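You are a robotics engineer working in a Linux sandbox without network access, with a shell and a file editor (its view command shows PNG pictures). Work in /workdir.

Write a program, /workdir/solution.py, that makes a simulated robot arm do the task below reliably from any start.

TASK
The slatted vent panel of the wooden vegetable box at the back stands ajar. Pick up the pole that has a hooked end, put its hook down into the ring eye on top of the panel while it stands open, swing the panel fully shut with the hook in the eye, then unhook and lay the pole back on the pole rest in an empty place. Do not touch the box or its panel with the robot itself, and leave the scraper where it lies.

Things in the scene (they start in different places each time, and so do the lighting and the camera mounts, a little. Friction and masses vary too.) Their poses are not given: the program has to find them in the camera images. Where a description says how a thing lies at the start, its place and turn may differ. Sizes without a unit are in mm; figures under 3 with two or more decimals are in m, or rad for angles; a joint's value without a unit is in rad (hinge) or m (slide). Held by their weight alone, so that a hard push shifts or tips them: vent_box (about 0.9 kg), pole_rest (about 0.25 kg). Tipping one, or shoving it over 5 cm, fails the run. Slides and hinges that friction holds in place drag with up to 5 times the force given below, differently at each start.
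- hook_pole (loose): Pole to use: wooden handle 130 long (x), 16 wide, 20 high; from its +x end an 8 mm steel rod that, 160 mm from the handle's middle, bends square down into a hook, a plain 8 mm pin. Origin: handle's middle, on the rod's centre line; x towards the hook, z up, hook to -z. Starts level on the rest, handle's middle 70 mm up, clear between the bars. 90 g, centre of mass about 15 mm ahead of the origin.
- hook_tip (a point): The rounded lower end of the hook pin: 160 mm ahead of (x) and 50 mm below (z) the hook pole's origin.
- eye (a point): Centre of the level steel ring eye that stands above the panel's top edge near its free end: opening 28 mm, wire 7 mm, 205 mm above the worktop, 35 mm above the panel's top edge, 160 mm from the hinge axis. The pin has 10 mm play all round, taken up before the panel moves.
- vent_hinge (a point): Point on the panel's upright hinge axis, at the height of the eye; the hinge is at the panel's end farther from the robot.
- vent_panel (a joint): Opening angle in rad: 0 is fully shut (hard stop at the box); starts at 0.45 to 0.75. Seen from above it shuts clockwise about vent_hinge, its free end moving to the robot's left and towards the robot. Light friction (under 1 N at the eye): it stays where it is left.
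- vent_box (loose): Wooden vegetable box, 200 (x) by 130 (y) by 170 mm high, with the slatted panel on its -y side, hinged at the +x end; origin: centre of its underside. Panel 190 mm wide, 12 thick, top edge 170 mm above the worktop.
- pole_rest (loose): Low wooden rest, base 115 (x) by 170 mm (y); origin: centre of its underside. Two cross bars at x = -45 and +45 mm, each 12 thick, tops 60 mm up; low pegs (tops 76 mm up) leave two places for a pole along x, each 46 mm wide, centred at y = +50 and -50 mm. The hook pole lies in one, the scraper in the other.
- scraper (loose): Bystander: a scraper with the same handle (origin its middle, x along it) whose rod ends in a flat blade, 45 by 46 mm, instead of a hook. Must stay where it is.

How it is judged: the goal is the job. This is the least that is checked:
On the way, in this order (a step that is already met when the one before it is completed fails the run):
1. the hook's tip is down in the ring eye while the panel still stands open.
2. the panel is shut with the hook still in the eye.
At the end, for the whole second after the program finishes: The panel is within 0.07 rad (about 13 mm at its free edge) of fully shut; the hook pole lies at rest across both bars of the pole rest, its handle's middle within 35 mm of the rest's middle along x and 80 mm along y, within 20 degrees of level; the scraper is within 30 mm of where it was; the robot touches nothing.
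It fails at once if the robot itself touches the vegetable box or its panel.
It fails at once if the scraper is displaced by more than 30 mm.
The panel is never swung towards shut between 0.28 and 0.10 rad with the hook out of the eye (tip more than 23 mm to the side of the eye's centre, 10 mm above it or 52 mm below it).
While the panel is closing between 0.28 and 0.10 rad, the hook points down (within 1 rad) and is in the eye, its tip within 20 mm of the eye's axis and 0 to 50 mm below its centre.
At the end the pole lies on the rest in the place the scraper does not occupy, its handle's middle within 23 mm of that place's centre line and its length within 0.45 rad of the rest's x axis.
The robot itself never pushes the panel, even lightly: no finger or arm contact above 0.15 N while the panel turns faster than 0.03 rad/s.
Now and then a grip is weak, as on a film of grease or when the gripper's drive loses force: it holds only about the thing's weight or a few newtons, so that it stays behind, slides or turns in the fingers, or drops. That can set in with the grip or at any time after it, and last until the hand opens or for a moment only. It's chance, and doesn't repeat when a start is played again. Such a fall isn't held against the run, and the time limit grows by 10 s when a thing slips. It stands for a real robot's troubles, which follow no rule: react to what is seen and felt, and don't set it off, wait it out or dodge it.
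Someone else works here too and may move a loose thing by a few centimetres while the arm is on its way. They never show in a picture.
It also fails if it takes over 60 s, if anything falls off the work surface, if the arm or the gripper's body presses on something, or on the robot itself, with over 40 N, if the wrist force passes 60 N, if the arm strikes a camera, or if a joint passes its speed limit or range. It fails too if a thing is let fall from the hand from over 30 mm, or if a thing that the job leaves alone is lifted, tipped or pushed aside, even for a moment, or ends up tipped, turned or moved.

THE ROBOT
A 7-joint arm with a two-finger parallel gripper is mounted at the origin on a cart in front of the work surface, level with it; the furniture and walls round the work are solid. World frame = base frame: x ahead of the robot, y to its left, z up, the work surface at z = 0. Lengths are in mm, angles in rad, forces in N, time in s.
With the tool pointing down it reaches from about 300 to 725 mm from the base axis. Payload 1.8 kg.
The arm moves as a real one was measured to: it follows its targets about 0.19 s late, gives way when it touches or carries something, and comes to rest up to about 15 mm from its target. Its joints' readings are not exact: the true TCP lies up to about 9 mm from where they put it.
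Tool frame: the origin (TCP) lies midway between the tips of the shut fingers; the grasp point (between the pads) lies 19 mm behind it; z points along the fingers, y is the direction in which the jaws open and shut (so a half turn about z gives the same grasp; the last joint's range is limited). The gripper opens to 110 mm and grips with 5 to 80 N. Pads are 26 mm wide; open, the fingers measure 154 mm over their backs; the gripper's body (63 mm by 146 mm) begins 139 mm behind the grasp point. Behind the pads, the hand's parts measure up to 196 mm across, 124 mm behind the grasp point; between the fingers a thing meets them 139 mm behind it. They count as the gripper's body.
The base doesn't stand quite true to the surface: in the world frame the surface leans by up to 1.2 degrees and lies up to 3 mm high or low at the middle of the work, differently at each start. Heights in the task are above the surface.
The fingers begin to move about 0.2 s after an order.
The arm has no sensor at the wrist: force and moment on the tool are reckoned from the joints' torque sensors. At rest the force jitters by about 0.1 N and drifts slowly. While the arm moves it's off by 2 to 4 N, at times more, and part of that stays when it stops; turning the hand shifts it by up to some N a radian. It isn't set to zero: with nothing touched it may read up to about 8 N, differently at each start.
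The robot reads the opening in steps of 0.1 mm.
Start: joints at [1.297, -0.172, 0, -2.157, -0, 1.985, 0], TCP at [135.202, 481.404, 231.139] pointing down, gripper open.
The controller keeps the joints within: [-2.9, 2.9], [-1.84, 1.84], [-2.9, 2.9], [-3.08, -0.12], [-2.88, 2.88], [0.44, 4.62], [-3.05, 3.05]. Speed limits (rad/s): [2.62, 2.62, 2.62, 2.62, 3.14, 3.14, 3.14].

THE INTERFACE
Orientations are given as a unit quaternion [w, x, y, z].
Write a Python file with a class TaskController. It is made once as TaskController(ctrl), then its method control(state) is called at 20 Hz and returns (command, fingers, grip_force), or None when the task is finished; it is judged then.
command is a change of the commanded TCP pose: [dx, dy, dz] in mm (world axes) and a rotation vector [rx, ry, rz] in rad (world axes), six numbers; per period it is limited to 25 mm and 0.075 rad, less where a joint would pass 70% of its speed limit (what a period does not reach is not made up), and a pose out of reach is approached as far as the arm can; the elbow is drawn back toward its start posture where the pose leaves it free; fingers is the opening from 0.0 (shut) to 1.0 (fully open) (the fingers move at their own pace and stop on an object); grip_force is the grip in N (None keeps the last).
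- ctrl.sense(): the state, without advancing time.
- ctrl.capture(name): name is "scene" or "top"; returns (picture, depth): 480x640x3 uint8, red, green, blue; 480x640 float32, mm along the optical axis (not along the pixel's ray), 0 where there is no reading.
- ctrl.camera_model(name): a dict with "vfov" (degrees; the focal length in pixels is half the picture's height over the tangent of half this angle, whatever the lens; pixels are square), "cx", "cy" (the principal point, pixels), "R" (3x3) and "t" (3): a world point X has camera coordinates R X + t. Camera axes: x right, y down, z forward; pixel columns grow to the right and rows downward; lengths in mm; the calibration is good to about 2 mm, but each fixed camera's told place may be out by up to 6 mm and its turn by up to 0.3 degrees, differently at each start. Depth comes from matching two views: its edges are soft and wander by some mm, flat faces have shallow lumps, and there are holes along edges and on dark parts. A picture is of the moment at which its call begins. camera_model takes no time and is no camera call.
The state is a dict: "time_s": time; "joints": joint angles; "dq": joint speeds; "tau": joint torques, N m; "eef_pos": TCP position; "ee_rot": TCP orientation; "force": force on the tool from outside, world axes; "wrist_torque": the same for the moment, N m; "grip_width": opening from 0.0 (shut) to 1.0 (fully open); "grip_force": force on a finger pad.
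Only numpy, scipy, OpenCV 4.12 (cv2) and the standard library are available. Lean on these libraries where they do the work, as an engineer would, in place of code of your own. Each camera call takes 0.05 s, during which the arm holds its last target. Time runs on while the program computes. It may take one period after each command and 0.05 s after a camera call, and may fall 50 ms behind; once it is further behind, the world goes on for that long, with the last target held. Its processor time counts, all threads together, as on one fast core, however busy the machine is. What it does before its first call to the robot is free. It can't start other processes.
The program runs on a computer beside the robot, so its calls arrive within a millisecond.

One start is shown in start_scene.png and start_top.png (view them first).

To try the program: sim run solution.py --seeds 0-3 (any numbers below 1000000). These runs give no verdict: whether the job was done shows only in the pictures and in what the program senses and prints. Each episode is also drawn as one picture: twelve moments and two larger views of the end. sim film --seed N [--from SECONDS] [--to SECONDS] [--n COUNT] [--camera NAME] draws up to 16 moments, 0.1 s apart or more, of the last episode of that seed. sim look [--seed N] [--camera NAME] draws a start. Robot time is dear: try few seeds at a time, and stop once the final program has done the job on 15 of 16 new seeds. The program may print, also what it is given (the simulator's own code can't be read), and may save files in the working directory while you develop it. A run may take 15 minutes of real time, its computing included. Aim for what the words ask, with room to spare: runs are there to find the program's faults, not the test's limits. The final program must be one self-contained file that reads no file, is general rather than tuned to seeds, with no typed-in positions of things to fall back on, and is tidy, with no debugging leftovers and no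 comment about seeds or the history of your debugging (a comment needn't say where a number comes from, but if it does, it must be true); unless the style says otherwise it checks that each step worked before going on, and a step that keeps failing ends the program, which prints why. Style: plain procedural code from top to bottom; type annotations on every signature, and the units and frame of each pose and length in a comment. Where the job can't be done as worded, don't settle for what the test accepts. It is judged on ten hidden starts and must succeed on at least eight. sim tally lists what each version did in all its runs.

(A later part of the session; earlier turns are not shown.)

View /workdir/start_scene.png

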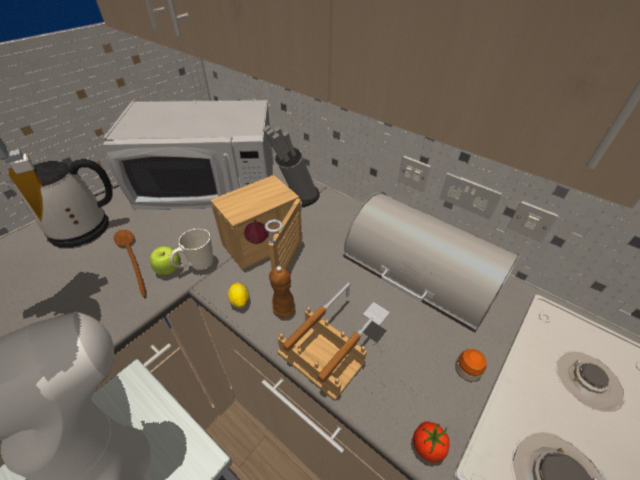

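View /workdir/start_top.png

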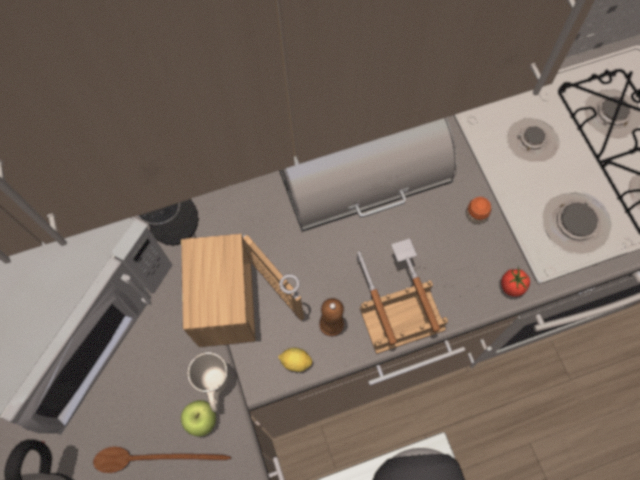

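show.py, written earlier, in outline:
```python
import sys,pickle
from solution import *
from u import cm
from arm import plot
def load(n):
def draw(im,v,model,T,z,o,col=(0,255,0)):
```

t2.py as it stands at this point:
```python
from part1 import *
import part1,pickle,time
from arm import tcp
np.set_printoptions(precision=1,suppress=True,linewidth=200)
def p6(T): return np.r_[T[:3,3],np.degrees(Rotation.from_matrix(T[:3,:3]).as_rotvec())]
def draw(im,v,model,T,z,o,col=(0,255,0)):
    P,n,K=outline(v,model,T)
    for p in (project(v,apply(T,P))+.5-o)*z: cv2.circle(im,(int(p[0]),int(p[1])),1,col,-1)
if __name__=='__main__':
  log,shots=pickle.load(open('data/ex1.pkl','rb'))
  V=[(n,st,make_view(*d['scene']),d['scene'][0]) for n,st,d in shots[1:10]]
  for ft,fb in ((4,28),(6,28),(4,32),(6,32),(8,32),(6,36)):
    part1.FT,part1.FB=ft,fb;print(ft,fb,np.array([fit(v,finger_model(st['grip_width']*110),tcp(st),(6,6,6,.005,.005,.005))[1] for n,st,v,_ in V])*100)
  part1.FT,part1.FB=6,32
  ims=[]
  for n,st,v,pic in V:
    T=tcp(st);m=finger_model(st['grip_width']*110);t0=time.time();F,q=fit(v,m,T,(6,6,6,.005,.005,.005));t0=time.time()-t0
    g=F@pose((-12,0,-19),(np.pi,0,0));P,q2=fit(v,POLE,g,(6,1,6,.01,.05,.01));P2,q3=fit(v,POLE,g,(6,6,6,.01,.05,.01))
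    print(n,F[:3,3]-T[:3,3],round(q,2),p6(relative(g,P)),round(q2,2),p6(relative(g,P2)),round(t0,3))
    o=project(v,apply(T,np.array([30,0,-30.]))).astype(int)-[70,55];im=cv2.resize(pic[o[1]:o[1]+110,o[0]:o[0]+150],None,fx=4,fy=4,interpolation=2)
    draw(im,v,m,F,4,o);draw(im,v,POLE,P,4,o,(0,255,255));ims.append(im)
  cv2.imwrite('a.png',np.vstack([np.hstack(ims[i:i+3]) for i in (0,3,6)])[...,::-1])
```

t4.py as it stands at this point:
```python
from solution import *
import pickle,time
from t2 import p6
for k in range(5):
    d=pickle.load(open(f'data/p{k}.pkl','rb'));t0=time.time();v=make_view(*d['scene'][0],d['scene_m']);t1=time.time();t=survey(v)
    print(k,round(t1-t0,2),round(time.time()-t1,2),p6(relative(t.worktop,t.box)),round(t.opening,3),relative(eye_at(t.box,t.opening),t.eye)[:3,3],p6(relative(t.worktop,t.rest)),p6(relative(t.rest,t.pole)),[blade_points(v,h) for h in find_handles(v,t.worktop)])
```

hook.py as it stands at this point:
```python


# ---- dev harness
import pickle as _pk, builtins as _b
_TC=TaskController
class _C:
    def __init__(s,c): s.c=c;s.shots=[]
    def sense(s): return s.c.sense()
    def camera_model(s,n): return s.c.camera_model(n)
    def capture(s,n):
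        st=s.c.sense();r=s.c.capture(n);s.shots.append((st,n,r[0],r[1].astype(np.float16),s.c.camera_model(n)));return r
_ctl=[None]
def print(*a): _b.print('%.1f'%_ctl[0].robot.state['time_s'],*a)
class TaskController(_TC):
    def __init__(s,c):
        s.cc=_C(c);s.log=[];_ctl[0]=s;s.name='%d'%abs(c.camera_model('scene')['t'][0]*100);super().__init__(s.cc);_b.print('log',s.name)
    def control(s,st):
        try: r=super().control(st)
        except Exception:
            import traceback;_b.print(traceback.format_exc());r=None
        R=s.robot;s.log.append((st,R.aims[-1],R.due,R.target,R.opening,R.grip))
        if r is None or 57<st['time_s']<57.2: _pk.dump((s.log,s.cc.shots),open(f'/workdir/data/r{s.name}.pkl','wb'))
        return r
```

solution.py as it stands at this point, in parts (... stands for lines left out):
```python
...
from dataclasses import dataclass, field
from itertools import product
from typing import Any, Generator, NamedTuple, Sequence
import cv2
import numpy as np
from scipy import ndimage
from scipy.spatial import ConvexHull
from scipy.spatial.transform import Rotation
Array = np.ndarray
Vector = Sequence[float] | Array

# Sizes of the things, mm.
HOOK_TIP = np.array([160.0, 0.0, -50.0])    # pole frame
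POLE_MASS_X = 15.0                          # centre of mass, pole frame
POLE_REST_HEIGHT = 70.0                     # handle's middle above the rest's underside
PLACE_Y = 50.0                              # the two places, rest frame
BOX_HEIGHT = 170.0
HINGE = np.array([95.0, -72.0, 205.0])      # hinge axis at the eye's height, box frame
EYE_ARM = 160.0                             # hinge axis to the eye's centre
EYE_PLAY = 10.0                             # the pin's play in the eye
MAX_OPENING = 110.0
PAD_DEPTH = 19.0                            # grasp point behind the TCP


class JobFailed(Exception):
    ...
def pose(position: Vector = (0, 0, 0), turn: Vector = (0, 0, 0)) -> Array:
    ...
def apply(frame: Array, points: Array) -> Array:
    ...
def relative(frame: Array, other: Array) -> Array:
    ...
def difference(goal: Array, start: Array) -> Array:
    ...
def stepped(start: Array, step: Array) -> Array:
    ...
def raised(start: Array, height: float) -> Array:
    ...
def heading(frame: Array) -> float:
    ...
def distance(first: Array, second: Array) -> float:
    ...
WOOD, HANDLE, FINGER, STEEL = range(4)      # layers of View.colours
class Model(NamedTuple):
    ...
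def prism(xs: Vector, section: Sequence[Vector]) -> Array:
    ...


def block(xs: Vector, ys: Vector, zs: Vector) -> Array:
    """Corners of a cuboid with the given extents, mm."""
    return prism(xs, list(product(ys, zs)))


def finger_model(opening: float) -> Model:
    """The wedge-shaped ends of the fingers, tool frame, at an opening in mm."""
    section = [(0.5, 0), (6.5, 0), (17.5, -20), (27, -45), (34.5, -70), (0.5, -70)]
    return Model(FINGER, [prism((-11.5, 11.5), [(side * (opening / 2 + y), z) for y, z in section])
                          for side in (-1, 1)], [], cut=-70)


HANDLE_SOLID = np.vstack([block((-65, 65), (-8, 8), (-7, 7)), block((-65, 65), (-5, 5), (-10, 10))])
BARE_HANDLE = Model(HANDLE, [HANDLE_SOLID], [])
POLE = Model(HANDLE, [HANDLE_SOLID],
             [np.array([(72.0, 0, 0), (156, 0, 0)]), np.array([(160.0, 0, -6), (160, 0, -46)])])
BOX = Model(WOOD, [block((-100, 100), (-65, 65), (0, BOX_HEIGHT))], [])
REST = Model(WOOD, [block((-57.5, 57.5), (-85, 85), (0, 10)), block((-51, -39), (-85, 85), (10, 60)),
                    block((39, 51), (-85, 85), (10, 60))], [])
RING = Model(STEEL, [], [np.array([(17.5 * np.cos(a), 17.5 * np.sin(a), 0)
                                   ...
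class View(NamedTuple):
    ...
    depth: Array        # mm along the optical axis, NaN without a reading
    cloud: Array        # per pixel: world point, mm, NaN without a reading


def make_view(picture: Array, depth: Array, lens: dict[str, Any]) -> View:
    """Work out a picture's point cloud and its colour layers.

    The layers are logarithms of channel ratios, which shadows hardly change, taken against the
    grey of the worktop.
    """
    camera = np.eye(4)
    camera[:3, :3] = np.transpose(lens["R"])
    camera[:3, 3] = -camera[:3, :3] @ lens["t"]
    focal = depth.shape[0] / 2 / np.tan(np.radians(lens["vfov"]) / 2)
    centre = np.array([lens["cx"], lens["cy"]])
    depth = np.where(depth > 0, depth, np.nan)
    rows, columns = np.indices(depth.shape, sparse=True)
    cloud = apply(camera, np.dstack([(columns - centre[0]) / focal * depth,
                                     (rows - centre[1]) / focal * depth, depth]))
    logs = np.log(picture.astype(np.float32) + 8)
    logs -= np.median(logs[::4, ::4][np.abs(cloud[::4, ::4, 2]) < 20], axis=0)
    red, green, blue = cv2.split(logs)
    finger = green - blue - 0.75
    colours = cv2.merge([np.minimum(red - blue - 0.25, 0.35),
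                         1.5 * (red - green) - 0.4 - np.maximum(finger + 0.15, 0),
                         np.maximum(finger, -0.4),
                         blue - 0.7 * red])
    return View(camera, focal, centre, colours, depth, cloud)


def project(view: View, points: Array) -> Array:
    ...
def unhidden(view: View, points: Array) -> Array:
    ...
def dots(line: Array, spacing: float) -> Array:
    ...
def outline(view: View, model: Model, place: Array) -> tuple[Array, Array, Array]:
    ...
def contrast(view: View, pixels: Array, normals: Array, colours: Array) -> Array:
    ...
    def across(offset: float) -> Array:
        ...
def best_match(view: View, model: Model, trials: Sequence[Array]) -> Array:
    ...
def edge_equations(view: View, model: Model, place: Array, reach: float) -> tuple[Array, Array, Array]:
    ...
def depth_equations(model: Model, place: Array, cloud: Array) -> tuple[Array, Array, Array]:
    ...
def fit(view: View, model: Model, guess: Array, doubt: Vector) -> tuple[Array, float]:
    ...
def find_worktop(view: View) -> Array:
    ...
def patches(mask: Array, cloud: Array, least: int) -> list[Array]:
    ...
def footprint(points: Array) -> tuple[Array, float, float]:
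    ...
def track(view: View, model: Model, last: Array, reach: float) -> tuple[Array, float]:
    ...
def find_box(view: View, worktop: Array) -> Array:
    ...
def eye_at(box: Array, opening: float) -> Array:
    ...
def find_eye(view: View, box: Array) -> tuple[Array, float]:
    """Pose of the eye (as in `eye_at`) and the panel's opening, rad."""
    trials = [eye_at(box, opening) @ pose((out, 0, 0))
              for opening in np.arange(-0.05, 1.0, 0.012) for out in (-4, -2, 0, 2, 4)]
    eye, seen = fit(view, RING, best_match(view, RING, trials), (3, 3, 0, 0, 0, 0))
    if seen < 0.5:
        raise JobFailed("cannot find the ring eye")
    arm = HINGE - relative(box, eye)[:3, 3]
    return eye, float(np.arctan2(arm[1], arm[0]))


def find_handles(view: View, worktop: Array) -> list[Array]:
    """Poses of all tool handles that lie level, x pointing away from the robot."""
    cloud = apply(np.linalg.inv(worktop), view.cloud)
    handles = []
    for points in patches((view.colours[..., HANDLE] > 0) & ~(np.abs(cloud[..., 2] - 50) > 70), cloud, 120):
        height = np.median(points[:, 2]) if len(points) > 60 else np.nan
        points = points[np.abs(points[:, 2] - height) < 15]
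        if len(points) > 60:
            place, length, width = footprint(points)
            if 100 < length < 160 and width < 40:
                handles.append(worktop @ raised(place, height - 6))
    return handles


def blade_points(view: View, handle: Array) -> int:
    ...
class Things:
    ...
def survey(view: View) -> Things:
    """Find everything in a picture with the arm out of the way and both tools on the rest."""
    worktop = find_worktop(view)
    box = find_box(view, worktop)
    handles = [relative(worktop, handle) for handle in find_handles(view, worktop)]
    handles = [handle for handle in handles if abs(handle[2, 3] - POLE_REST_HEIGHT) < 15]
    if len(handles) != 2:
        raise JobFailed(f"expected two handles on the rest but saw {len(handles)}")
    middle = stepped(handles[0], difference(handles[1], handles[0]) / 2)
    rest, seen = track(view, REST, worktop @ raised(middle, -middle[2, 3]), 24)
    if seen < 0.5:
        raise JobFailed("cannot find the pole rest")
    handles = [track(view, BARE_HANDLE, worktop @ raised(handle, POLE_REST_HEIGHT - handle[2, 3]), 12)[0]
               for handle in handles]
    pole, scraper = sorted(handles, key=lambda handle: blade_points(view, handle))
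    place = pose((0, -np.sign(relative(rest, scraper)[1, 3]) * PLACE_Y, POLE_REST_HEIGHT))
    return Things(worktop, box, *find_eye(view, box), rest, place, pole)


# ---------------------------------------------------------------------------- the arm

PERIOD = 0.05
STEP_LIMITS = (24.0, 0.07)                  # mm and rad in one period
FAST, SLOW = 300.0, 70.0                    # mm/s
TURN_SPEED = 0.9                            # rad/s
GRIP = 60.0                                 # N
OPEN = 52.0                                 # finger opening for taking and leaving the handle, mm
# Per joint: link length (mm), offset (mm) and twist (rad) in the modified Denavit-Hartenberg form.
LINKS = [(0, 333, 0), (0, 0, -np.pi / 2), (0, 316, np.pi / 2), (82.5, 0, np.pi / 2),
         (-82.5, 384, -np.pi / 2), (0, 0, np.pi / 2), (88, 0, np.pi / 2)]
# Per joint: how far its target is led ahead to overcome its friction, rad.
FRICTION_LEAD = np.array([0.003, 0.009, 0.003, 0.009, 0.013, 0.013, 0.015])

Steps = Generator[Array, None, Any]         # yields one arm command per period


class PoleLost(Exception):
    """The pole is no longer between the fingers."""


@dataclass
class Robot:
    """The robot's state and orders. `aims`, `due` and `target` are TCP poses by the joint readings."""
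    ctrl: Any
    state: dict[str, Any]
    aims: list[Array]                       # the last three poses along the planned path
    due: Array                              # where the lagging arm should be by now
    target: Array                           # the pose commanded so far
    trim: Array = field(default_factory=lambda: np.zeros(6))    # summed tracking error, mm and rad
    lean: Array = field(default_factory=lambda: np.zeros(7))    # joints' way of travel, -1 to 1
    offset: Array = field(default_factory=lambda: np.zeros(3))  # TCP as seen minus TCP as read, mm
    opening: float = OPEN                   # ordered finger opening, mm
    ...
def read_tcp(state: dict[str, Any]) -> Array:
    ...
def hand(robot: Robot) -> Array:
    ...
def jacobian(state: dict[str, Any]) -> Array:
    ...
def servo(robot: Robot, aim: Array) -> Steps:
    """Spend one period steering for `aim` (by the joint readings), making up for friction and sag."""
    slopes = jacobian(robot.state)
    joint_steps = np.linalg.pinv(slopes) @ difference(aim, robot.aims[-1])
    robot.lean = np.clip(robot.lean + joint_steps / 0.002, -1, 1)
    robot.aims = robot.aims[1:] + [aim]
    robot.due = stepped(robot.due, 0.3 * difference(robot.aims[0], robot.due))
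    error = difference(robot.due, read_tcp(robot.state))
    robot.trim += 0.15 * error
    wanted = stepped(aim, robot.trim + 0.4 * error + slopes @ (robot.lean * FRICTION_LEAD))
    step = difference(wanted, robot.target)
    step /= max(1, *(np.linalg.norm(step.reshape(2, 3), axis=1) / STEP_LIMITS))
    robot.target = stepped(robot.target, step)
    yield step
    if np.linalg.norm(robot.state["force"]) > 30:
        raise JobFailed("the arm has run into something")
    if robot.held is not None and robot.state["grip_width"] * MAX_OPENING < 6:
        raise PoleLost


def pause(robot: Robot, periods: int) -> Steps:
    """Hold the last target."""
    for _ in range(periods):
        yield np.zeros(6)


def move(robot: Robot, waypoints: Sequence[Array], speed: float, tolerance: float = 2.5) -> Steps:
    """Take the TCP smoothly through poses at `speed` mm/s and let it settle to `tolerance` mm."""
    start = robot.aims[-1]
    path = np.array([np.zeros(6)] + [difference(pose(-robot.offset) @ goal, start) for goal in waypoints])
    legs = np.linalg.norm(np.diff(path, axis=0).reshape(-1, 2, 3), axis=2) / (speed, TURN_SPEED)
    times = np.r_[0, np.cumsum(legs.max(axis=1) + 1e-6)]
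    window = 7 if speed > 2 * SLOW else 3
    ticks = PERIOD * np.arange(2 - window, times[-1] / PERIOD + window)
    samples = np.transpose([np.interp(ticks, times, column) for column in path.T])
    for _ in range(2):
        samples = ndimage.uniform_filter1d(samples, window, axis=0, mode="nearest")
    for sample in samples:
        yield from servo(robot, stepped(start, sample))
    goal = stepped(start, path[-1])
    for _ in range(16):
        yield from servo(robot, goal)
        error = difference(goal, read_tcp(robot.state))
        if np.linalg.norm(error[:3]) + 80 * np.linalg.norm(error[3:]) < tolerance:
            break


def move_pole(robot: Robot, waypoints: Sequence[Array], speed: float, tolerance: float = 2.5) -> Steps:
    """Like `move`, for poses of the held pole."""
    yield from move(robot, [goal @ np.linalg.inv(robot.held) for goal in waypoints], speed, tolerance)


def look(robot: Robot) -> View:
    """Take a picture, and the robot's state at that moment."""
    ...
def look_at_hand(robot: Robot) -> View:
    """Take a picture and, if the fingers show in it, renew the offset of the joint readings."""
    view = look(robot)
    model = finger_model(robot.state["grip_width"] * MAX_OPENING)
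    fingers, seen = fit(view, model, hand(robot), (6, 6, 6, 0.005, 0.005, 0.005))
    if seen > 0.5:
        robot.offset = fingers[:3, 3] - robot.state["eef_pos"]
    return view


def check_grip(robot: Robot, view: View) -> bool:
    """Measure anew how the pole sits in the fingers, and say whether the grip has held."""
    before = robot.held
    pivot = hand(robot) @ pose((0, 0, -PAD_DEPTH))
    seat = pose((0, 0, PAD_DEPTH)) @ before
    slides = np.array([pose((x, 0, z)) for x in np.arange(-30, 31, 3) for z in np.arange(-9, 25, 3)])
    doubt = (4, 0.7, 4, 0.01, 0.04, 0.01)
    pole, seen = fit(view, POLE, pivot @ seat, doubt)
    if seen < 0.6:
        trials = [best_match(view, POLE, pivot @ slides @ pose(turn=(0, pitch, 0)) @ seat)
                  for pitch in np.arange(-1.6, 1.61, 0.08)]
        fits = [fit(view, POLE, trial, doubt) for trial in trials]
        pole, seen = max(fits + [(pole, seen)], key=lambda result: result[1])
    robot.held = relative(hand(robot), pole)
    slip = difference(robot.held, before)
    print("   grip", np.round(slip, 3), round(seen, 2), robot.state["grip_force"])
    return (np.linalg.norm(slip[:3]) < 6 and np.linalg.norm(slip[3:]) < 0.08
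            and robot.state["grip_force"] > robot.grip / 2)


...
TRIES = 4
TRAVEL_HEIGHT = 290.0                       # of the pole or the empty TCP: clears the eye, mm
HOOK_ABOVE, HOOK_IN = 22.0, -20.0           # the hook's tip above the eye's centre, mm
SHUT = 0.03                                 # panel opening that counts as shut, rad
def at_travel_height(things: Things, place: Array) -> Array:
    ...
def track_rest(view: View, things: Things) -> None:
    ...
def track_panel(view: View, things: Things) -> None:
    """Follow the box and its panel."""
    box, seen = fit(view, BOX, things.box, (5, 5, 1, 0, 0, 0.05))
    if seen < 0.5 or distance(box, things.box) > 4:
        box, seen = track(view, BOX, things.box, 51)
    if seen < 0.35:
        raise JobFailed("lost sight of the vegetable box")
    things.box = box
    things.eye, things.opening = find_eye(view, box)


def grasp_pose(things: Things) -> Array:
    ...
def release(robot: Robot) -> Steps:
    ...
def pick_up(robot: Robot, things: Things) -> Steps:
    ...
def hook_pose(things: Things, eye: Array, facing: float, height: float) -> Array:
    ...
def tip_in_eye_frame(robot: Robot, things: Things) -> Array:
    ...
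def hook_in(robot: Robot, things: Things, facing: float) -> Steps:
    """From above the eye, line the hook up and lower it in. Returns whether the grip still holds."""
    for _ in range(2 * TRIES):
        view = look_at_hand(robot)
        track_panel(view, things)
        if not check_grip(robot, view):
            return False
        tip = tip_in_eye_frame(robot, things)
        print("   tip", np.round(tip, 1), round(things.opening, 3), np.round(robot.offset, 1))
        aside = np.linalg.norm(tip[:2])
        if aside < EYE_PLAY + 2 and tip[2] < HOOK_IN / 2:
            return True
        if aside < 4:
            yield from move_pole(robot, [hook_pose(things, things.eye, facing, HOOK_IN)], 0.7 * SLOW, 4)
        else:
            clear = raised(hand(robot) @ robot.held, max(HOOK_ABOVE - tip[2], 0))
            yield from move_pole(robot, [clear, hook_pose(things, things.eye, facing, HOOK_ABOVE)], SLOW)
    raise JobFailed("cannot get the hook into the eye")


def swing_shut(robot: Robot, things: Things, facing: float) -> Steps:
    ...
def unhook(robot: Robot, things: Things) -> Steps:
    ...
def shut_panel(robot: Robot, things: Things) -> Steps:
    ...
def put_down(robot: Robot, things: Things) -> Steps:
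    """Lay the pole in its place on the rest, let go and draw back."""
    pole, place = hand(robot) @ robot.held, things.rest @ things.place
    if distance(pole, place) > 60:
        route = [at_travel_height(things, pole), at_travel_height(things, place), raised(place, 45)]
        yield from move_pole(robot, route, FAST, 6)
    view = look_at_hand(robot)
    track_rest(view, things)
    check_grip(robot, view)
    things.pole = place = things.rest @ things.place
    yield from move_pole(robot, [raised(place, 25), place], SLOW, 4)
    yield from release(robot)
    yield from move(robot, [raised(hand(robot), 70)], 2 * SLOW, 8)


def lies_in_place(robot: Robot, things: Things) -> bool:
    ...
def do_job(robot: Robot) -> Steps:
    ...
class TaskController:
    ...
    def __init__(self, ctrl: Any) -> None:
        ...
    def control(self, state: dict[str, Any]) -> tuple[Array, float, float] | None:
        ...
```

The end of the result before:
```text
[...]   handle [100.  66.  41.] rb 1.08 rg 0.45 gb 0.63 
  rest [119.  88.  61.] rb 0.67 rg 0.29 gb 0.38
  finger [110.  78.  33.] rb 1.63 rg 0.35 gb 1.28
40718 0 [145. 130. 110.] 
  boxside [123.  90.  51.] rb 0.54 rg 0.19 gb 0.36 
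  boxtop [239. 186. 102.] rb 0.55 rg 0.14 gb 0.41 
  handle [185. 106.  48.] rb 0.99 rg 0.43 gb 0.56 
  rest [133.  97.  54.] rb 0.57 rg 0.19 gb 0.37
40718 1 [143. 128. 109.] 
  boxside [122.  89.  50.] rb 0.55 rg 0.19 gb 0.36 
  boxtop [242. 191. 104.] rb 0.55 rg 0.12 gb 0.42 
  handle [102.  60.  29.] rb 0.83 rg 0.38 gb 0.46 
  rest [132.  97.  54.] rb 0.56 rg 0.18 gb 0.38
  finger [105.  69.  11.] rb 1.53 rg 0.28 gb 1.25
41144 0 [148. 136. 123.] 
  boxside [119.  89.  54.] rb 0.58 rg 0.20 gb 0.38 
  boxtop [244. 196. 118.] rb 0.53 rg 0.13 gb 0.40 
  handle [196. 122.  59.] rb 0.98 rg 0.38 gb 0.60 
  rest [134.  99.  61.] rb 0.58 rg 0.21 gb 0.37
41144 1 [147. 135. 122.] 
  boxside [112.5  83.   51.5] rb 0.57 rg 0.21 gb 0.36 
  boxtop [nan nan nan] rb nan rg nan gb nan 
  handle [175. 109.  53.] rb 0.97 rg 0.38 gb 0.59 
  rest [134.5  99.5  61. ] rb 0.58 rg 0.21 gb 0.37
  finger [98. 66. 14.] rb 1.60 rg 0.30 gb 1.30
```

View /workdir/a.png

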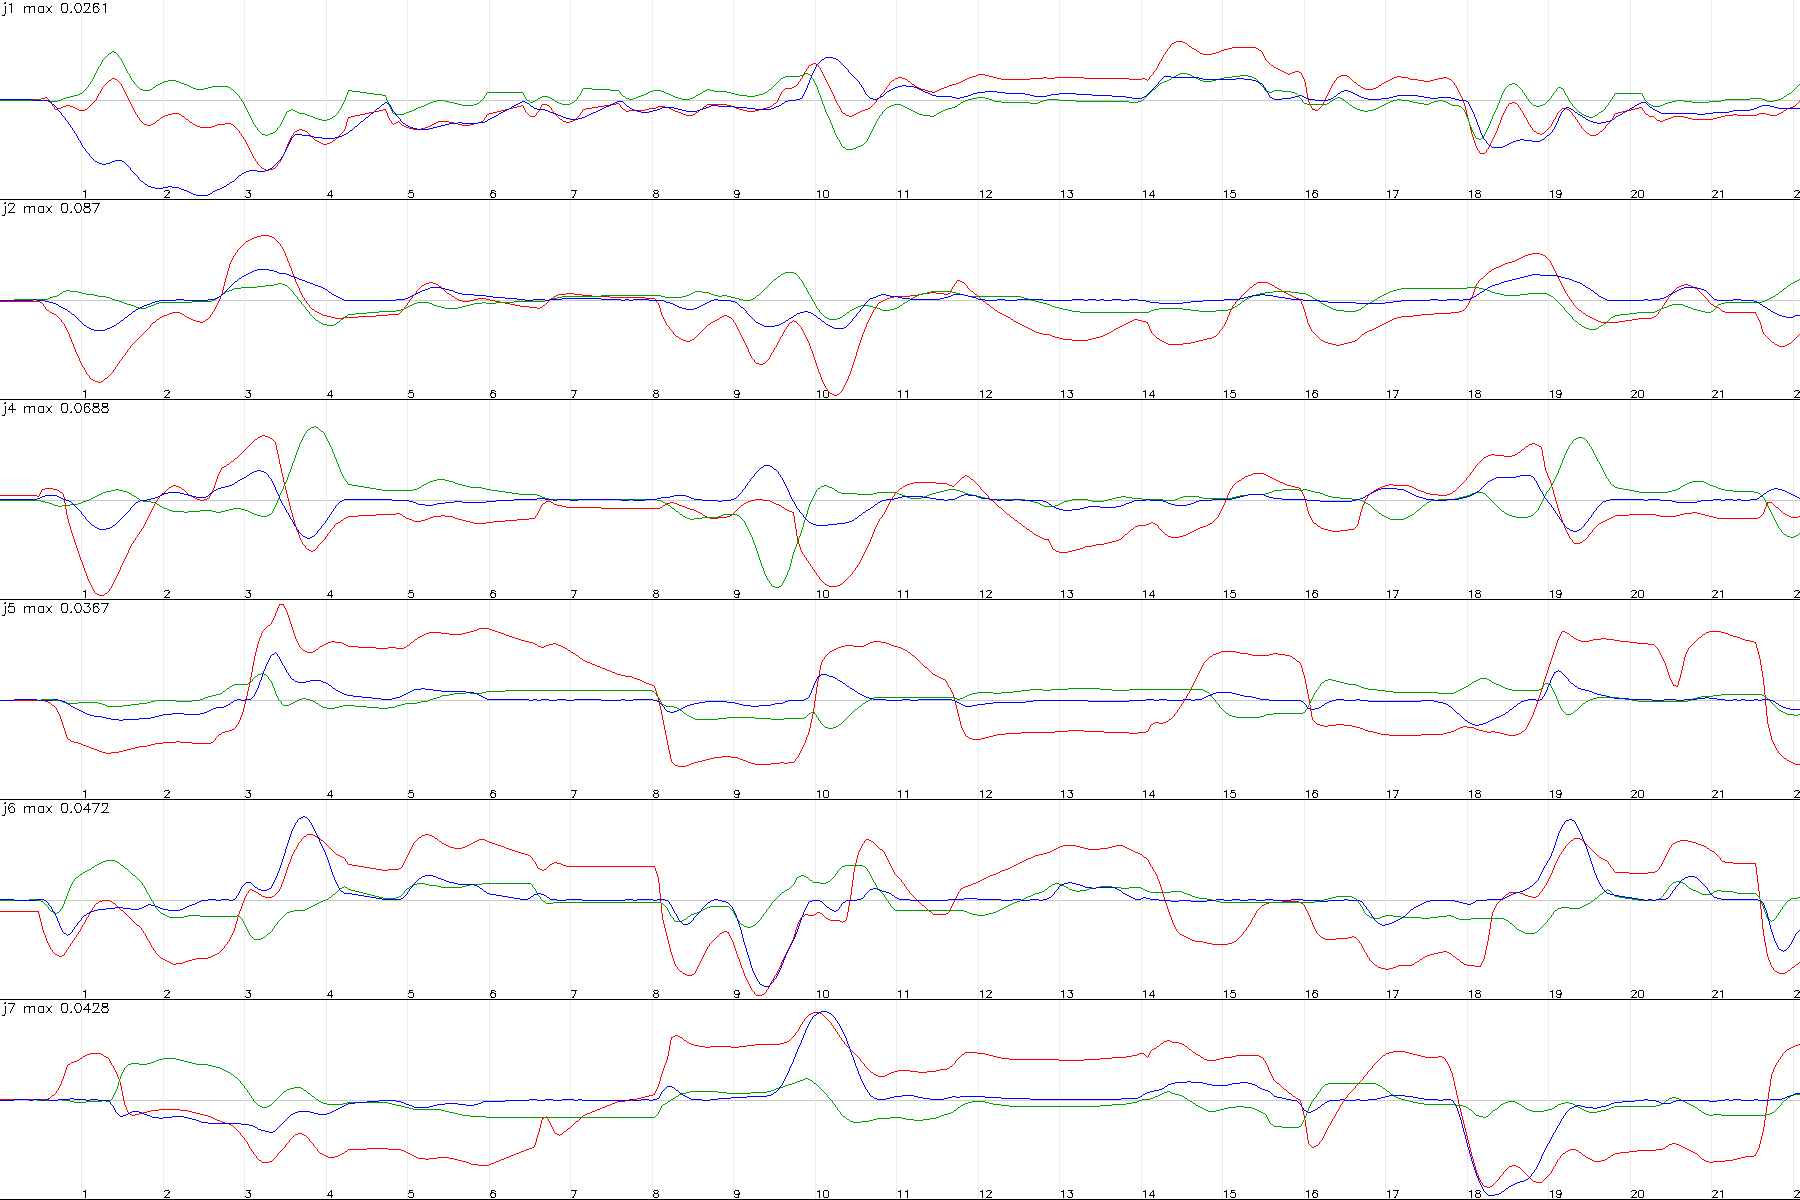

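```bash
cd /workdir; python3 - <<'E'
s=open('solution.py').read()
a=s.index("    logs = np.log(picture");b=s.index("    return View(")
s=s[:a]+'''    black = np.percentile(picture[::2, ::2, 2], 0.1)
    logs = np.log(np.maximum(picture - np.float32(black - 14), 8))
    few, heights = logs[::4, ::4], cloud[::4, ::4, 2]
    logs -= np.median(few[np.abs(heights) < 20], axis=0)
    wooden = few[(np.abs(heights - 100) < 80) & (np.abs(few[..., 0] - few[..., 2] - 0.55) < 0.2)]
    wood_redness = np.percentile(wooden[:, 0] - wooden[:, 1], 70)
    red, green, blue = cv2.split(logs)
    finger = green - blue - 0.8
    colours = cv2.merge([np.minimum(red - blue - 0.25, 0.35),
                         1.5 * (red - green - wood_redness - 0.08) - np.maximum(finger + 0.1, 0),
                         np.maximum(finger, -0.4),
                         blue - 0.7 * red])
'''+s[b:]
s=s.replace("""which shadows hardly change, taken against the
    grey of the worktop.""","""which shadows hardly change, taken above the
    picture's black level and against the grey of the worktop.""")
s=s.replace("prism((-11.5, 11.5),","prism((-FW[0], FW[0]),").replace("HANDLE_SOLID = ","FW=[11.5]\nHANDLE_SOLID = ",1)
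s=s.replace('''def finger_model(''','''def box_model(opening: float) -> Model:
    """The box with its panel at an opening in rad, box frame."""
    panel = apply(pose((*HINGE[:2], 0), (0, 0, opening)), block((-190, 0), (-6, 6), (6, BOX_HEIGHT)))
    return Model(WOOD, BOX.solids + [panel], [])


def finger_model(''')
open('solution.py','w').write(s)
E
cat > t6.py <<'E'
from show import *
import solution
from t2 import p6
R={n:load(n) for n in (39725,40718,41144)}
for w in (11.5,13):
  solution.FW[0]=w
  for n,(log,S) in R.items():
    t=survey(S[0][2]);off=np.zeros(3);held=pose((-15,0,-22),(np.pi,0,0));print(w,n)
    for st,pic,v in S[1:]:
        T=read_tcp(st);F,q=fit(v,finger_model(st['grip_width']*110),pose(off)@T,(6,6,6,.005,.005,.005));off=F[:3,3]-T[:3,3];F=pose(off)@T
        s=f"{st['time_s']:.1f} {off} {q:.2f}"
        if st['grip_force']>1:
            P,q=fit(v,POLE,F@held,(4,.7,4,.01,.04,.01));s+=f' {p6(relative(F@held,P))} {q:.2f}'
            if T[1,3]>-80 and T[2,3]>150 and w==13:
                for _ in range(2):
                    t.eye,t.opening=find_eye(v,t.box);t.box,q=fit(v,box_model(t.opening),t.box,(5,5,1,0,0,.05))
                s+=f' box {p6(relative(t.worktop,t.box))[[0,1,2,5]]} {q:.2f} eye {relative(t.box,t.eye)[:2,3]} tip {apply(relative(t.eye,P),HOOK_TIP)}'
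        print('  ',s)
E
python3 t6.py
```

```text
11.5 39725
   4.6 [-4.   3.3  6.5] 0.96
   6.2 [-4.8  2.9  6. ] 0.99
   7.8 [-5.   3.2  6.1] 0.84 [ 6.6  0.5 -3.8  0.   0.1 -0.2] 0.84
   8.5 [-5.3  3.2  7.4] 0.82 [ 6.7  0.3 -4.9  0.  -0.  -0.2] 0.89
11.5 40718
   4.3 [1.1 4.7 2.3] 0.88
   6.0 [-1.5  2.6  6.7] 0.96
   7.2 [-1.   2.6  6.6] 0.94
   8.5 [-1.   2.6  9.6] 0.80 [-0.8  1.4 -1.7 -0.  -0.6 -0.5] 0.89
   8.6 [-1.   2.5  9.4] 0.78 [-0.3  1.5 -1.8 -0.  -1.  -0.6] 0.89
   11.3 [-1.9  1.5  9.9] 0.70 [-6.1  1.8  1.1  0.  -0.1 -0. ] 0.85
   12.6 [-1.9  0.8  9. ] 0.78 [-5.7  2.6  1.6  0.  -0.3 -0.2] 0.83
   13.8 [-1.6  1.2  8.9] 0.73 [-6.9  2.1  1.4  0.  -0.5 -0.5] 0.82
   15.6 [-1.5  2.5  6.4] 0.64 [-4.2  0.9  2.9  0.   0.4  0.1] 0.85
   17.4 [-1.6  3.9  9. ] 0.57 [-4.5 -0.6  1.5  0.1  0.6  0.4] 0.82
   19.8 [-0.9  3.1  9.2] 0.77 [-0.2  1.1 -1.9  0.  -0.9 -0.4] 0.89
   22.1 [0.9 5.1 3.3] 0.90
11.5 41144
   4.2 [-5.   9.7  0.7] 0.91
   6.0 [-4.3  9.3  0.7] 0.99
   7.7 [-5.3  8.8  3.3] 0.83 [ 0.6  0.7 -2.6 -0.   0.1 -0.1] 0.87
   7.7 [-6.1  8.3  6.1] 0.75 [ 2.2  0.9 -5.8 -0.   0.8 -0.2] 0.85
   10.9 [-5.5  6.9  5.2] 0.60 [-4.9  1.5 -0.1  0.1  0.3  0. ] 0.76
   12.1 [-5.4  8.5  3.1] 0.63 [-2.3  1.   0.9  0.1  0.5  0.5] 0.80
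   13.3 [-7.4  6.1  4.8] 0.78 [-2.2  2.7 -0.5  0.   0.3 -0.2] 0.77
   15.2 [-6.7  6.4  4.8] 0.71 [-3.   1.2 -0.2  0.   0.7  0.1] 0.76
   17.1 [-7.4  7.6  3.5] 0.69 [-4.4  0.2  2.3  0.   0.2  0.1] 0.75
   19.8 [-5.4  8.5  5.3] 0.70 [ 1.4  0.9 -4.  -0.   0.1 -0.2] 0.89
   22.4 [-4.2 10.   1.9] 0.95
13 39725
   4.6 [-2.5  3.6  5.9] 0.88
   6.2 [-3.4  3.3  5.1] 0.99
   7.8 [-3.5  3.6  5.3] 0.80 [ 5.4  0.3 -3.1  0.   0.2 -0.1] 0.86
   8.5 [-3.8  3.5  6.9] 0.83 [ 5.3  0.2 -4.5  0.   0.  -0.3] 0.90
13 40718
   4.3 [2.6 4.9 2.2] 0.80
   6.0 [-0.1  3.   5.9] 0.94
   7.2 [0.4 2.9 5.3] 0.90
   8.5 [0.5 2.9 8.7] 0.82 [-2.3  1.3 -1.   0.  -0.6 -0.4] 0.89
   8.6 [0.5 2.6 8.9] 0.84 [-1.5  1.5 -1.4 -0.  -1.  -0.6] 0.89
   11.3 [-0.6  1.6 11.1] 0.69 [-6.8  1.6 -0.3  0.   0.1  0.1] 0.86 box [601.7 119.   -0.2  -6.5] 0.97 eye [ -45.4 -149.9] tip [-3.9  4.2 23.4]
   12.6 [-0.9  0.6 11.1] 0.65 [-6.5  2.7 -0.4  0.  -0.3 -0.2] 0.83 box [601.4 118.7   0.3  -6.4] 0.97 eye [ -45.6 -149.8] tip [ 3.1 -1.5 22.1]
   13.8 [-0.3  1.5  8.1] 0.63 [-5.7  2.2  2.   0.1 -0.1 -0.1] 0.81 box [602.  119.   -0.2  -6.6] 0.97 eye [ -45.2 -150.3] tip [ -0.6   0.9 -17.3]
   15.6 [0.  2.6 5.6] 0.52 [-5.4  0.7  3.7  0.   0.5  0.2] 0.81 box [601.6 118.5  -0.6  -6.8] 0.96 eye [-64.3 -70.5] tip [ -0.5   9.2 -19. ]
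   17.4 [-0.7  3.4 11. ] 0.54 [-5.6 -0.4 -0.3  0.1  0.6  0.4] 0.82 box [601.6 118.8  -0.4  -7.1] 0.84 eye [-63.7 -71.6] tip [-1.6 -0.6 26.4]
   19.8 [0.5 3.1 8.9] 0.78 [-1.5  1.1 -1.6  0.  -1.  -0.5] 0.89
   22.1 [2.3 5.3 2.5] 0.88
13 41144
   4.2 [-3.5  9.9  0.6] 0.81
   6.0 [-2.8  9.8 -0.5] 0.91
   7.7 [-3.8  8.9  3.5] 0.80 [-0.8  0.8 -2.8 -0.   0.1 -0.2] 0.87
   7.7 [-4.6  8.5  6.1] 0.75 [ 0.7  0.9 -5.9 -0.   0.8 -0.1] 0.84
   10.9 [-4.   7.2  4.3] 0.43 [-5.   1.4  0.6  0.1  0.6  0.4] 0.79 box [657.6 238.5   0.9  -2.9] 0.96 eye [ -39.1 -160.9] tip [ 3.1  6.7 25.3]
   12.1 [-4.   8.7  2.4] 0.47 [-3.2  0.8  1.5  0.1  0.6  0.5] 0.80 box [657.5 238.1   1.2  -2.7] 0.97 eye [ -40.  -160.8] tip [ 1.4 -1.5 21.1]
   13.3 [-6.   7.2  2.9] 0.76 [-2.7  2.2  1.   0.   0.6  0. ] 0.82 box [658.  239.1   0.5  -2.7] 0.95 eye [ -40.  -162.1] tip [ -3.   -0.  -17.6]
   15.2 [-5.4  6.9  3.6] 0.60 [-4.   0.8  0.9  0.   0.7  0.2] 0.80 box [657.8 238.    0.4  -2.9] 0.95 eye [-66.3 -71.2] tip [ -1.3   7.8 -19. ]
   17.1 [-6.3  8.   2.5] 0.58 [-5.  -0.   2.9  0.   0.2  0.2] 0.75 box [657.9 238.1   0.2  -2.8] 0.94 eye [-65.6 -68.7] tip [-3.2 -2.8 28.9]
   19.8 [-3.9  8.6  5.8] 0.78 [-0.   1.  -4.5 -0.   0.1 -0.2] 0.89
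   22.4 [-2.7 10.3  2. ] 0.89
```

```bash
cd /workdir; python3 - <<'E'
s=open('solution.py').read()
def rep(a,b,n=1):
    global s
    assert a in s,a
    s=s.replace(a,b)
rep("prism((-FW[0], FW[0]),","prism((-12, 12),");rep("FW=[11.5]\n","")
rep("[95.0, -72.0, 205.0]","[95.0, -71.5, 205.0]")
rep("FAST, SLOW = 300.0, 70.0  ","FAST, SLOW, CREEP = 300.0, 70.0, 35.0")
rep("OPEN = 52.0","OPEN = 42.0")
rep("""    joint_steps = np.linalg.pinv(slopes) @ difference(aim, robot.aims[-1])
""","""    joint_steps = np.linalg.pinv(slopes) @ difference(aim, robot.aims[-1])
""")
rep("""    robot.due = stepped(robot.due, 0.3 * difference(robot.aims[0], robot.due))
    error = difference(robot.due, read_tcp(robot.state))
    robot.trim += 0.15 * error
""","""    travel = 0.27 * difference(robot.aims[0], robot.due)
    robot.due = stepped(robot.due, travel)
    error = difference(robot.due, read_tcp(robot.state))
    # Running late along the path is harmless, and summing it up would end in an overshoot.
    late = travel[:3] * (travel[:3] @ error[:3]) / (travel[:3] @ travel[:3] + 0.5)
    robot.trim += 0.15 * (error - np.r_[late, 0, 0, 0])
""")
rep('''tolerance: float = 2.5) -> Steps:
    """Take the TCP smoothly through poses at `speed` mm/s and let it settle to `tolerance` mm."""''','''tolerance: float = 2.5,
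         touch: float = np.inf) -> Steps:
    """Take the TCP smoothly through poses at `speed` mm/s and let it settle to `tolerance` mm.

    Stops early where something pushes up on the tool with `touch` N.
    """''')
a=s.index("    for sample in samples:");b=s.index("def move_pole")
s=s[:a]+'''    goal, lifts = stepped(start, path[-1]), [robot.state["force"][2]]
    for count, aim in enumerate([stepped(start, sample) for sample in samples] + [goal] * 20):
        yield from servo(robot, aim)
        lifts.append(robot.state["force"][2])
        tcp = read_tcp(robot.state)
        if lifts[-1] > np.median(lifts) + touch:
            print("   touch", np.round(difference(goal, tcp)[:3], 1))
            robot.aims, robot.due = [tcp] * 3, tcp
            yield from servo(robot, tcp)
            return
        shift, turn = np.linalg.norm(difference(goal, tcp).reshape(2, 3), axis=1)
        if count > len(samples) + 2 and shift + 80 * turn < tolerance:
            return


'''+s[b:]
rep('''tolerance: float = 2.5) -> Steps:
    """Like''','''tolerance: float = 2.5,
              touch: float = np.inf) -> Steps:
    """Like''')
rep("for goal in waypoints], speed, tolerance)","for goal in waypoints], speed, tolerance, touch)")
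rep("HOOK_IN)], 0.7 * SLOW, 4)","HOOK_IN)], CREEP, 4, 6)")
rep("yield from move_pole(robot, [raised(place, 25), place], SLOW, 4)","yield from move_pole(robot, [raised(place, 28), raised(place, 20)], SLOW, 4, 6)\n    yield from move_pole(robot, [raised(place, -2)], CREEP, 3, 5)")
rep("np.linalg.norm(slip[:3]) < 6","np.linalg.norm(slip[:3]) < 9")
rep("""        robot.offset = fingers[:3, 3] - robot.state["eef_pos"]
""","""        # Depth is lumpy, so along the line of sight the sightings are averaged.
        robot.sightings += 1
        change = fingers[:3, 3] - hand(robot)[:3, 3]
        sight = (fingers - view.camera)[:3, 3] / distance(fingers, view.camera)
        robot.offset = robot.offset + change - sight * (sight @ change) * (1 - 1 / min(robot.sightings, 3))
""")
rep("""    opening: float = OPEN ""","""    sightings: int = 0                      # how often the offset has been measured
    opening: float = OPEN """)
rep("""    box, seen = fit(view, BOX, things.box, (5, 5, 1, 0, 0, 0.05))
    if seen < 0.5 or distance(box, things.box) > 4:
        box, seen = track(view, BOX, things.box, 51)
    if seen < 0.35:
        raise JobFailed("lost sight of the vegetable box")
    things.box = box
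    things.eye, things.opening = find_eye(view, box)
""","""    box = track(view, BOX, things.box, 51)[0]
    things.box, things.eye, things.opening = find_panel(view, box)
""")
rep("""def find_handles(""",'''def find_panel(view: View, box: Array) -> tuple[Array, Array, float]:
    """From a rough pose of the box: its exact pose, the eye's pose and the panel's opening, rad."""
    box, seen = fit(view, box_model(find_eye(view, box)[1]), box, (5, 5, 1, 0, 0, 0.05))
    if seen < 0.5:
        raise JobFailed("lost sight of the vegetable box")
    return box, *find_eye(view, box)


def find_handles(''')
rep("for out in (-4, -2, 0, 2, 4)]","for out in range(-6, 7, 2)]")
rep("np.arange(-0.05, 1.0, 0.012)","np.arange(-0.1, 1.0, 0.012)")
rep("Things(worktop, box, *find_eye(view, box), rest","Things(worktop, *find_panel(view, box), rest")
rep("~(np.abs(cloud[..., 2] - 50) > 70)","~(np.abs(cloud[..., 2] - POLE_REST_HEIGHT) > 20)")
rep("""print("   grip", np.round(slip, 3),""","""print("   grip", np.round(slip[:3], 1), np.round(slip[3:], 2),""")
rep("""round(seen, 2), robot.state["grip_force"])""","""round(seen, 2), round(robot.state["grip_force"]))""")
open('solution.py','w').write(s)
E
sed -i 's/^_ctl=\[None\]/_ctl=[None];np.set_printoptions(suppress=True)/' hook.py; python3 t4.py; cat solution.py hook.py > dev.py; sim run dev.py --seeds 0,6-12
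```

```text
0 0.03 0.24 [570.2 199.3  -0.5   0.    0.   -3.5] 0.468 [-1.9 -0.   0. ] [ 442.  -200.4    1.5    0.     0.     5.4] [  6.  -49.   67.4  -0.   -0.    0.3] [30, 0]
1 0.02 0.24 [602.  118.7  -0.3   0.   -0.   -6.8] 0.51 [-0.4  0.   0. ] [ 443.5 -262.8    1.3   -0.    -0.     3.5] [-2.8 50.7 67.9 -0.  -0.   0.1] [0, 39]
2 0.01 0.24 [658.8 239.6  -0.6  -0.   -0.   -2.9] 0.586 [-0.9  0.   0. ] [ 414.1 -148.1    1.1   -0.     0.     7.1] [  0.6 -49.   67.9  -0.   -0.    0.3] [26, 0]
3 0.01 0.24 [562.4 226.3  -0.3   0.   -0.  -10.1] 0.706 [-0.8  0.   0. ] [ 444.9 -200.1    1.5   -0.     0.     6.7] [  3.  -49.   67.8   0.   -0.    0.5] [32, 0]
4 0.01 0.24 [616.2 170.8   0.7  -0.   -0.  -10.8] 0.654 [-1.8 -0.   0. ] [ 433.3 -290.5    2.    -0.     0.     4.1] [ 3.4 51.4 67.8 -0.  -0.   0.4] [0, 48]
seed 0: ran (31.18 s, 3.03 s of it while the program computed)
  peaks (forces smoothed over 0.04 s; joint_speed as a share of its limit): {'wrist_N': 3.41, 'joint_speed': 0.27}
  printed:
    log 39725
    5.5    pick [  2.7  -3.9 -66. ] 0.89 [-3.4  3.6  4.9]
    7.8    pick [-0.9  0.5 -2.8] 0.95 [-4.2  3.3  5.2]
    9.7    grip [ 0.6 -0.1 -1. ] [0. 0. 0.] 0.9 60
    13.3    grip [-4.7 -0.1 -1. ] [ 0. -0.  0.] 0.82 60
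    13.3    tip [-3.7  2.3 25.4] 0.454 [-3.4  3.2  8.6]
    14.8    grip [-0.7  0.   1.4] [0. 0. 0.] 0.81 60
    14.8    tip [ 0.9 -0.6 20.8] 0.451 [-3.7  2.7 10.2]
    16.7    grip [ 0.3 -0.6  2. ] [0.   0.01 0.01] 0.78 60
    16.7    tip [ -1.    0.3 -18.6] 0.453 [-4.6  2.6 11.3]
    19.1    grip [ 2.3  0.7 -0.7] [ 0.   -0.02 -0.01] 0.79 60
    19.1    swung [  2.1   7.5 -23.1] -0.005 [-65.4 -70.7 205. ] [564.9 199.3   9.6]
    21.3    grip [-1.2 -0.5 -0.8] [ 0.    0.   -0.01] 0.78 60
    21.3    out [-0.2  0.3 27.2] -0.007
    25.4    grip [5.3 0.1 3.1] [0.   0.01 0.  ] 0.89 60
    29.5    placed [ 0.2 -0.3 -2.3] -0.001 0.9
seed 6: ran (29.31 s, 3.11 s of it while the program computed)
  peaks (forces smoothed over 0.04 s; joint_speed as a share of its limit): {'wrist_N': 2.7, 'joint_speed': 0.26}
  printed:
    log 39472
    5.0    pick [  3.4  -9.1 -60.7] 0.88 [2.8 9.2 1.1]
    6.8    pick [-2.7  2.1 -1.4] 0.85 [1.8 7.3 3. ]
    8.6    grip [-0.4 -0.8  1.6] [-0.    0.01  0.01] 0.88 60
    11.7    grip [-1.2  0.1 -1.9] [ 0.   -0.   -0.01] 0.78 60
    11.7    tip [ 3.4  6.2 25. ] 0.735 [-0.   9.6  6.4]
    13.3    grip [-0.3 -0.4  1.5] [ 0.   -0.01 -0.01] 0.78 60
    13.3    tip [ 2.  -0.7 19.1] 0.739 [0.4 9.1 7.8]
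    15.3    grip [-0.  -0.5 -0.2] [ 0. -0.  0.] 0.72 60
    15.3    tip [ -2.5   1.1 -19.9] 0.738 [-0.1  8.2  7. ]
    18.2    grip [-1.2 -1.1  0.9] [-0.    0.    0.01] 0.82 60
    18.2    swung [ -1.4   9.3 -21.3] 0.015 [-64.7 -73.8 205. ] [547.1 196.6   4. ]
    20.4    grip [ 0.8 -1.  -0.6] [ 0.  0. -0.] 0.85 60
    20.4    out [ 0.8 -2.4 27.4] -0.035
    23.8    grip [2.4 1.2 3.7] [-0.   -0.01 -0.01] 0.82 60
    27.6    placed [-1.  -1.4 -2.7] 0.001 0.89
seed 7: ran (29.67 s, 2.77 s of it while the program computed)
  peaks (forces smoothed over 0.04 s; joint_speed as a share of its limit): {'wrist_N': 3.16, 'joint_speed': 0.29}
  printed:
    log 39876
    5.5    pick [  0.4  -7.1 -66.6] 0.94 [-5.9  5.2  5.6]
    8.1    pick [-0.3 -0.3 -1.3] 0.9 [-7.   4.6  5.3]
    9.9    grip [ 0.6  0.1 -0.3] [ 0.   -0.02  0.  ] 0.79 60
    13.3    grip [-5.8 -0.8 -1.1] [ 0.    0.02 -0.  ] 0.84 60
    13.3    tip [-0.6  3.2 26.7] 0.482 [-5.6  4.1  5.3]
    15.4    grip [-0.7  0.6  1.7] [ 0. -0.  0.] 0.72 60
    15.4    tip [ -2.5  -0.7 -21.4] 0.477 [-5.7  4.   7.1]
    17.9    grip [-0.8  0.6 -0.5] [ 0.   -0.01  0.  ] 0.74 60
    17.9    swung [ -0.3   7.4 -22.1] -0.01 [-65.8 -69.8 205. ] [535.8 172.4   5.2]
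    20.0    grip [-0.7 -1.6 -5.7] [ 0.    0.01 -0.  ] 0.76 60
    20.0    out [ 1.  -0.8 28.5] -0.012
    23.9    grip [6.3 1.  6.1] [ 0.   -0.02 -0.  ] 0.81 60
    28.0    placed [-0.  -0.8 -2.2] 0.004 0.9
seed 8: ran (30.67 s, 3.42 s of it while the program computed)
  peaks (forces smoothed over 0.04 s; joint_speed as a share of its limit): {'wrist_N': 2.68, 'joint_speed': 0.33}
  printed:
    log 40684
    4.8    pick [  4.8  -6.2 -60. ] 0.79 [3.3 6.  1.1]
    6.6    pick [-1.2  2.2 -0.8] 0.85 [3.3 4.6 2.2]
    8.3    grip [ 0.  -0.9  2. ] [ 0.   -0.    0.01] 0.85 60
    11.2    grip [-3.4 -0.7 -4.5] [0.   0.02 0.  ] 0.83 60
    11.2    tip [-2.8  8.6 26.6] 0.741 [1.4 5.9 2.6]
    13.0    grip [ 0.5 -0.4  0.2] [ 0.   -0.01 -0.  ] 0.77 60
    13.0    tip [ 3.7 -2.7 20.4] 0.741 [1.9 6.2 2.1]
    14.7    grip [-0.2  0.4  0.1] [ 0.   -0.01 -0.01] 0.75 60
    14.7    tip [ 0.   2.9 21.5] 0.741 [2.3 6.7 2.4]
    17.2    grip [2.3 0.8 1.4] [ 0.   -0.01 -0.  ] 0.65 60
    17.2    tip [  0.6  -1.3 -24.7] 0.739 [2.3 7.1 3. ]
    19.8    grip [-1.5  0.5  1.9] [ 0.  0. -0.] 0.8 60
    19.8    swung [ -1.   10.1 -20.2] 0.004 [-65.2 -72.2 205. ] [609.2 166.4  -3.4]
    21.9    grip [ 0.1 -0.4 -3.1] [ 0.    0.01 -0.  ] 0.82 60
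    21.9    out [ 0.2 -0.1 28.4] -0.013
    24.6    grip [ 2.3 -0.6  4. ] [0. 0. 0.] 0.8 60
    28.9    placed [-2.4 -0.5 -2.1] 0.009 0.81
seed 9: ran (28.98 s, 3.08 s of it while the program computed)
  peaks (forces smoothed over 0.04 s; joint_speed as a share of its limit): {'wrist_N': 2.83, 'joint_speed': 0.27}
  printed:
    log 38896
    4.9    pick [ -8.   -7.1 -60.7] 0.86 [-5.5  8.1  1.3]
    6.9    pick [-0.4  1.7 -1. ] 0.93 [-4.5  6.9  3.4]
    8.6    grip [ 0.8 -0.8  2.5] [0.   0.01 0.01] 0.61 60
    11.8    grip [-1.3 -0.6 -1.5] [ 0.   -0.01 -0.  ] 0.86 60
    11.8    tip [ 1.9  5.1 23.2] 0.653 [-5.9  7.8  7.5]
    13.5    grip [-0.3 -0.6  0.2] [ 0. -0. -0.] 0.87 60
    13.5    tip [-2.  -1.2 22.7] 0.653 [-6.3  6.7  7.8]
    15.5    grip [ 0.4 -0.4  0.9] [ 0.  0. -0.] 0.74 60
    15.5    tip [ -0.3   0.1 -22. ] 0.655 [-6.1  6.1  8. ]
    18.0    grip [0.3 0.2 0. ] [ 0.   -0.01  0.  ] 0.8 60
    18.0    swung [  1.3   9.8 -21.8] -0.012 [-64.7 -69.5 205. ] [632.1 194.2  -0.9]
    20.1    grip [-0.3 -0.2 -1. ] [ 0.   -0.   -0.01] 0.82 60
    20.1    out [-0.8  2.1 25.7] -0.008
    23.6    grip [2.  0.1 4.8] [-0.   -0.01  0.  ] 0.78 60
    27.3    placed [-0.5 -1.2 -2.1] -0.016 0.84
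seed 10: ran (32.47 s, 3.32 s of it while the program computed)
  peaks (forces smoothed over 0.04 s; joint_speed as a share of its limit): {'wrist_N': 3.17, 'joint_speed': 0.25}
  printed:
    log 40658
    5.6    pick [  5.5  -9.1 -64.8] 0.94 [1.2 8.6 3.9]
    7.9    pick [-1.4  0.5 -4.7] 0.96 [-0.5  7.9  7. ]
    9.0    pick [ 0.9 -0.4 -2.3] 0.91 [-1.1  7.7  7.8]
    10.5    grip [ 1.4 -0.5 -0.6] [0.   0.02 0.  ] 0.82 60
    14.0    grip [-2.8 -0.4 -0.7] [ 0.   -0.02 -0.  ] 0.86 60
    14.0    tip [ 1.7  5.5 19.2] 0.662 [-0.9  9.   8.5]
    15.5    grip [-0.5  0.2 -0. ] [ 0. -0. -0.] 0.89 60
    15.5    tip [-1.   0.1 21. ] 0.66 [-1.3  8.9  8.6]
    17.5    grip [ 1.6 -0.1 -0.2] [ 0.   -0.01 -0.  ] 0.65 60
    17.5    tip [  0.5   0.6 -25.4] 0.657 [-1.3  9.   7.6]
    20.4    grip [-1.7  0.4 -0.2] [ 0.   -0.01 -0.01] 0.83 60
    20.4    swung [ -2.2  12.5 -20.7] 0.009 [-65.4 -72.9 205. ] [596.4 126.4   6.5]
    22.5    grip [-0.2 -0.1 -0.4] [0.   0.01 0.01] 0.86 60
    22.5    out [ 0.7 -3.  28.9] -0.021
    26.5    grip [ 2.8 -0.3  2. ] [0.   0.02 0.01] 0.85 60
    30.8    placed [-0.2  0.3 -2.4] -0.004 0.92
seed 11: ran (29.23 s, 2.98 s of it while the program computed)
  peaks (forces smoothed over 0.04 s; joint_speed as a share of its limit): {'wrist_N': 2.93, 'joint_speed': 0.25}
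  printed:
    log 39460
    5.3    pick [ -8.4  -2.6 -62.4] 0.9 [-7.1  4.1  2.7]
    7.2    pick [-0.  -0.8  0.5] 0.94 [-6.2  3.   2.3]
    8.9    grip [ 1.2 -0.5  1.1] [0.   0.02 0.  ] 0.9 60
    12.3    grip [-2.9 -0.8  0.1] [ 0.   -0.02 -0.01] 0.84 60
    12.3    tip [ 1.1  6.1 19.8] 0.629 [-6.8  4.2  4.4]
    13.6    grip [ 0.9 -0.   0.1] [ 0.   -0.01 -0.  ] 0.85 60
    13.6    tip [ 0.4 -0.9 21.7] 0.626 [-7.1  4.2  4.5]
    15.6    grip [-0.4 -0.9  7. ] [0.   0.01 0.01] 0.84 60
    15.6    tip [ -2.3  -1.5 -27.5] 0.617 [-7.5  3.1  5.2]
    17.9    grip [ 0.8 -0.  -0.9] [0. 0. 0.] 0.78 60
    17.9    swung [  1.3   9.9 -20.2] 0.015 [-65.8 -73.9 205. ] [619.1 139.5  -7.6]
    19.9    grip [-1.3  0.6  0.6] [ 0.    0.01 -0.  ] 0.86 60
    19.9    out [-0.1  0.2 26.4] -0.035
    23.6    grip [ 3.5 -0.1  2.1] [ 0. -0.  0.] 0.89 60
    27.5    placed [-0.9 -1.2 -2. ] -0.003 0.94
seed 12: ran (30.89 s, 4.19 s of it while the program computed)
  peaks (forces smoothed over 0.04 s; joint_speed as a share of its limit): {'wrist_N': 2.8, 'joint_speed': 0.25}
  printed:
    log 41081
    5.1    pick [ -3.5  -3.1 -65.2] 0.95 [-3.7  3.5  5.7]
    7.0    pick [ 0.3 -0.5  0.2] 0.97 [-2.9  2.5  5.2]
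    8.7    grip [ 2.3 -0.5  0.3] [ 0.  0. -0.] 0.85 60
    12.2    grip [-5.8  0.3  0.5] [-0.   -0.01  0.  ] 0.57 60
    12.2    tip [-2.4  1.9 20.7] 0.687 [-4.   2.9  5.8]
    14.7    grip [ 2.6  0.1 -0.2] [ 0.   -0.02 -0.01] 0.53 60
    14.7    tip [  1.1   0.4 -19.9] 0.698 [-4.   2.9  5.8]
    18.6    grip [-1.   0.7  1.2] [ 0. -0.  0.] 0.58 60
    18.6    swung [  4.4   9.9 -22.5] -0.016 [-66.2 -69.  205. ] [650.3 237.   -1.8]
    21.1    grip [-0.3 -0.4 -2. ] [0.   0.03 0.  ] 0.64 60
    21.1    out [-0.2 -2.2 29.9] -0.016
    25.1    grip [ 3.7 -0.4  0.3] [ 0.  0. -0.] 0.84 60
    29.2    placed [ 0.2 -1.1 -2. ] 0.004 0.94
seed 0 drawn, picture: /workdir/pics/film_18_0.png
seed 6 drawn, picture: /workdir/pics/film_18_6.png
seed 7 drawn, picture: /workdir/pics/film_18_7.png
seed 8 drawn, picture: /workdir/pics/film_18_8.png
seed 9 drawn, picture: /workdir/pics/film_18_9.png
seed 10 drawn, picture: /workdir/pics/film_18_10.png
seed 11 drawn, picture: /workdir/pics/film_18_11.png
seed 12 drawn, picture: /workdir/pics/film_18_12.png
8 run
```

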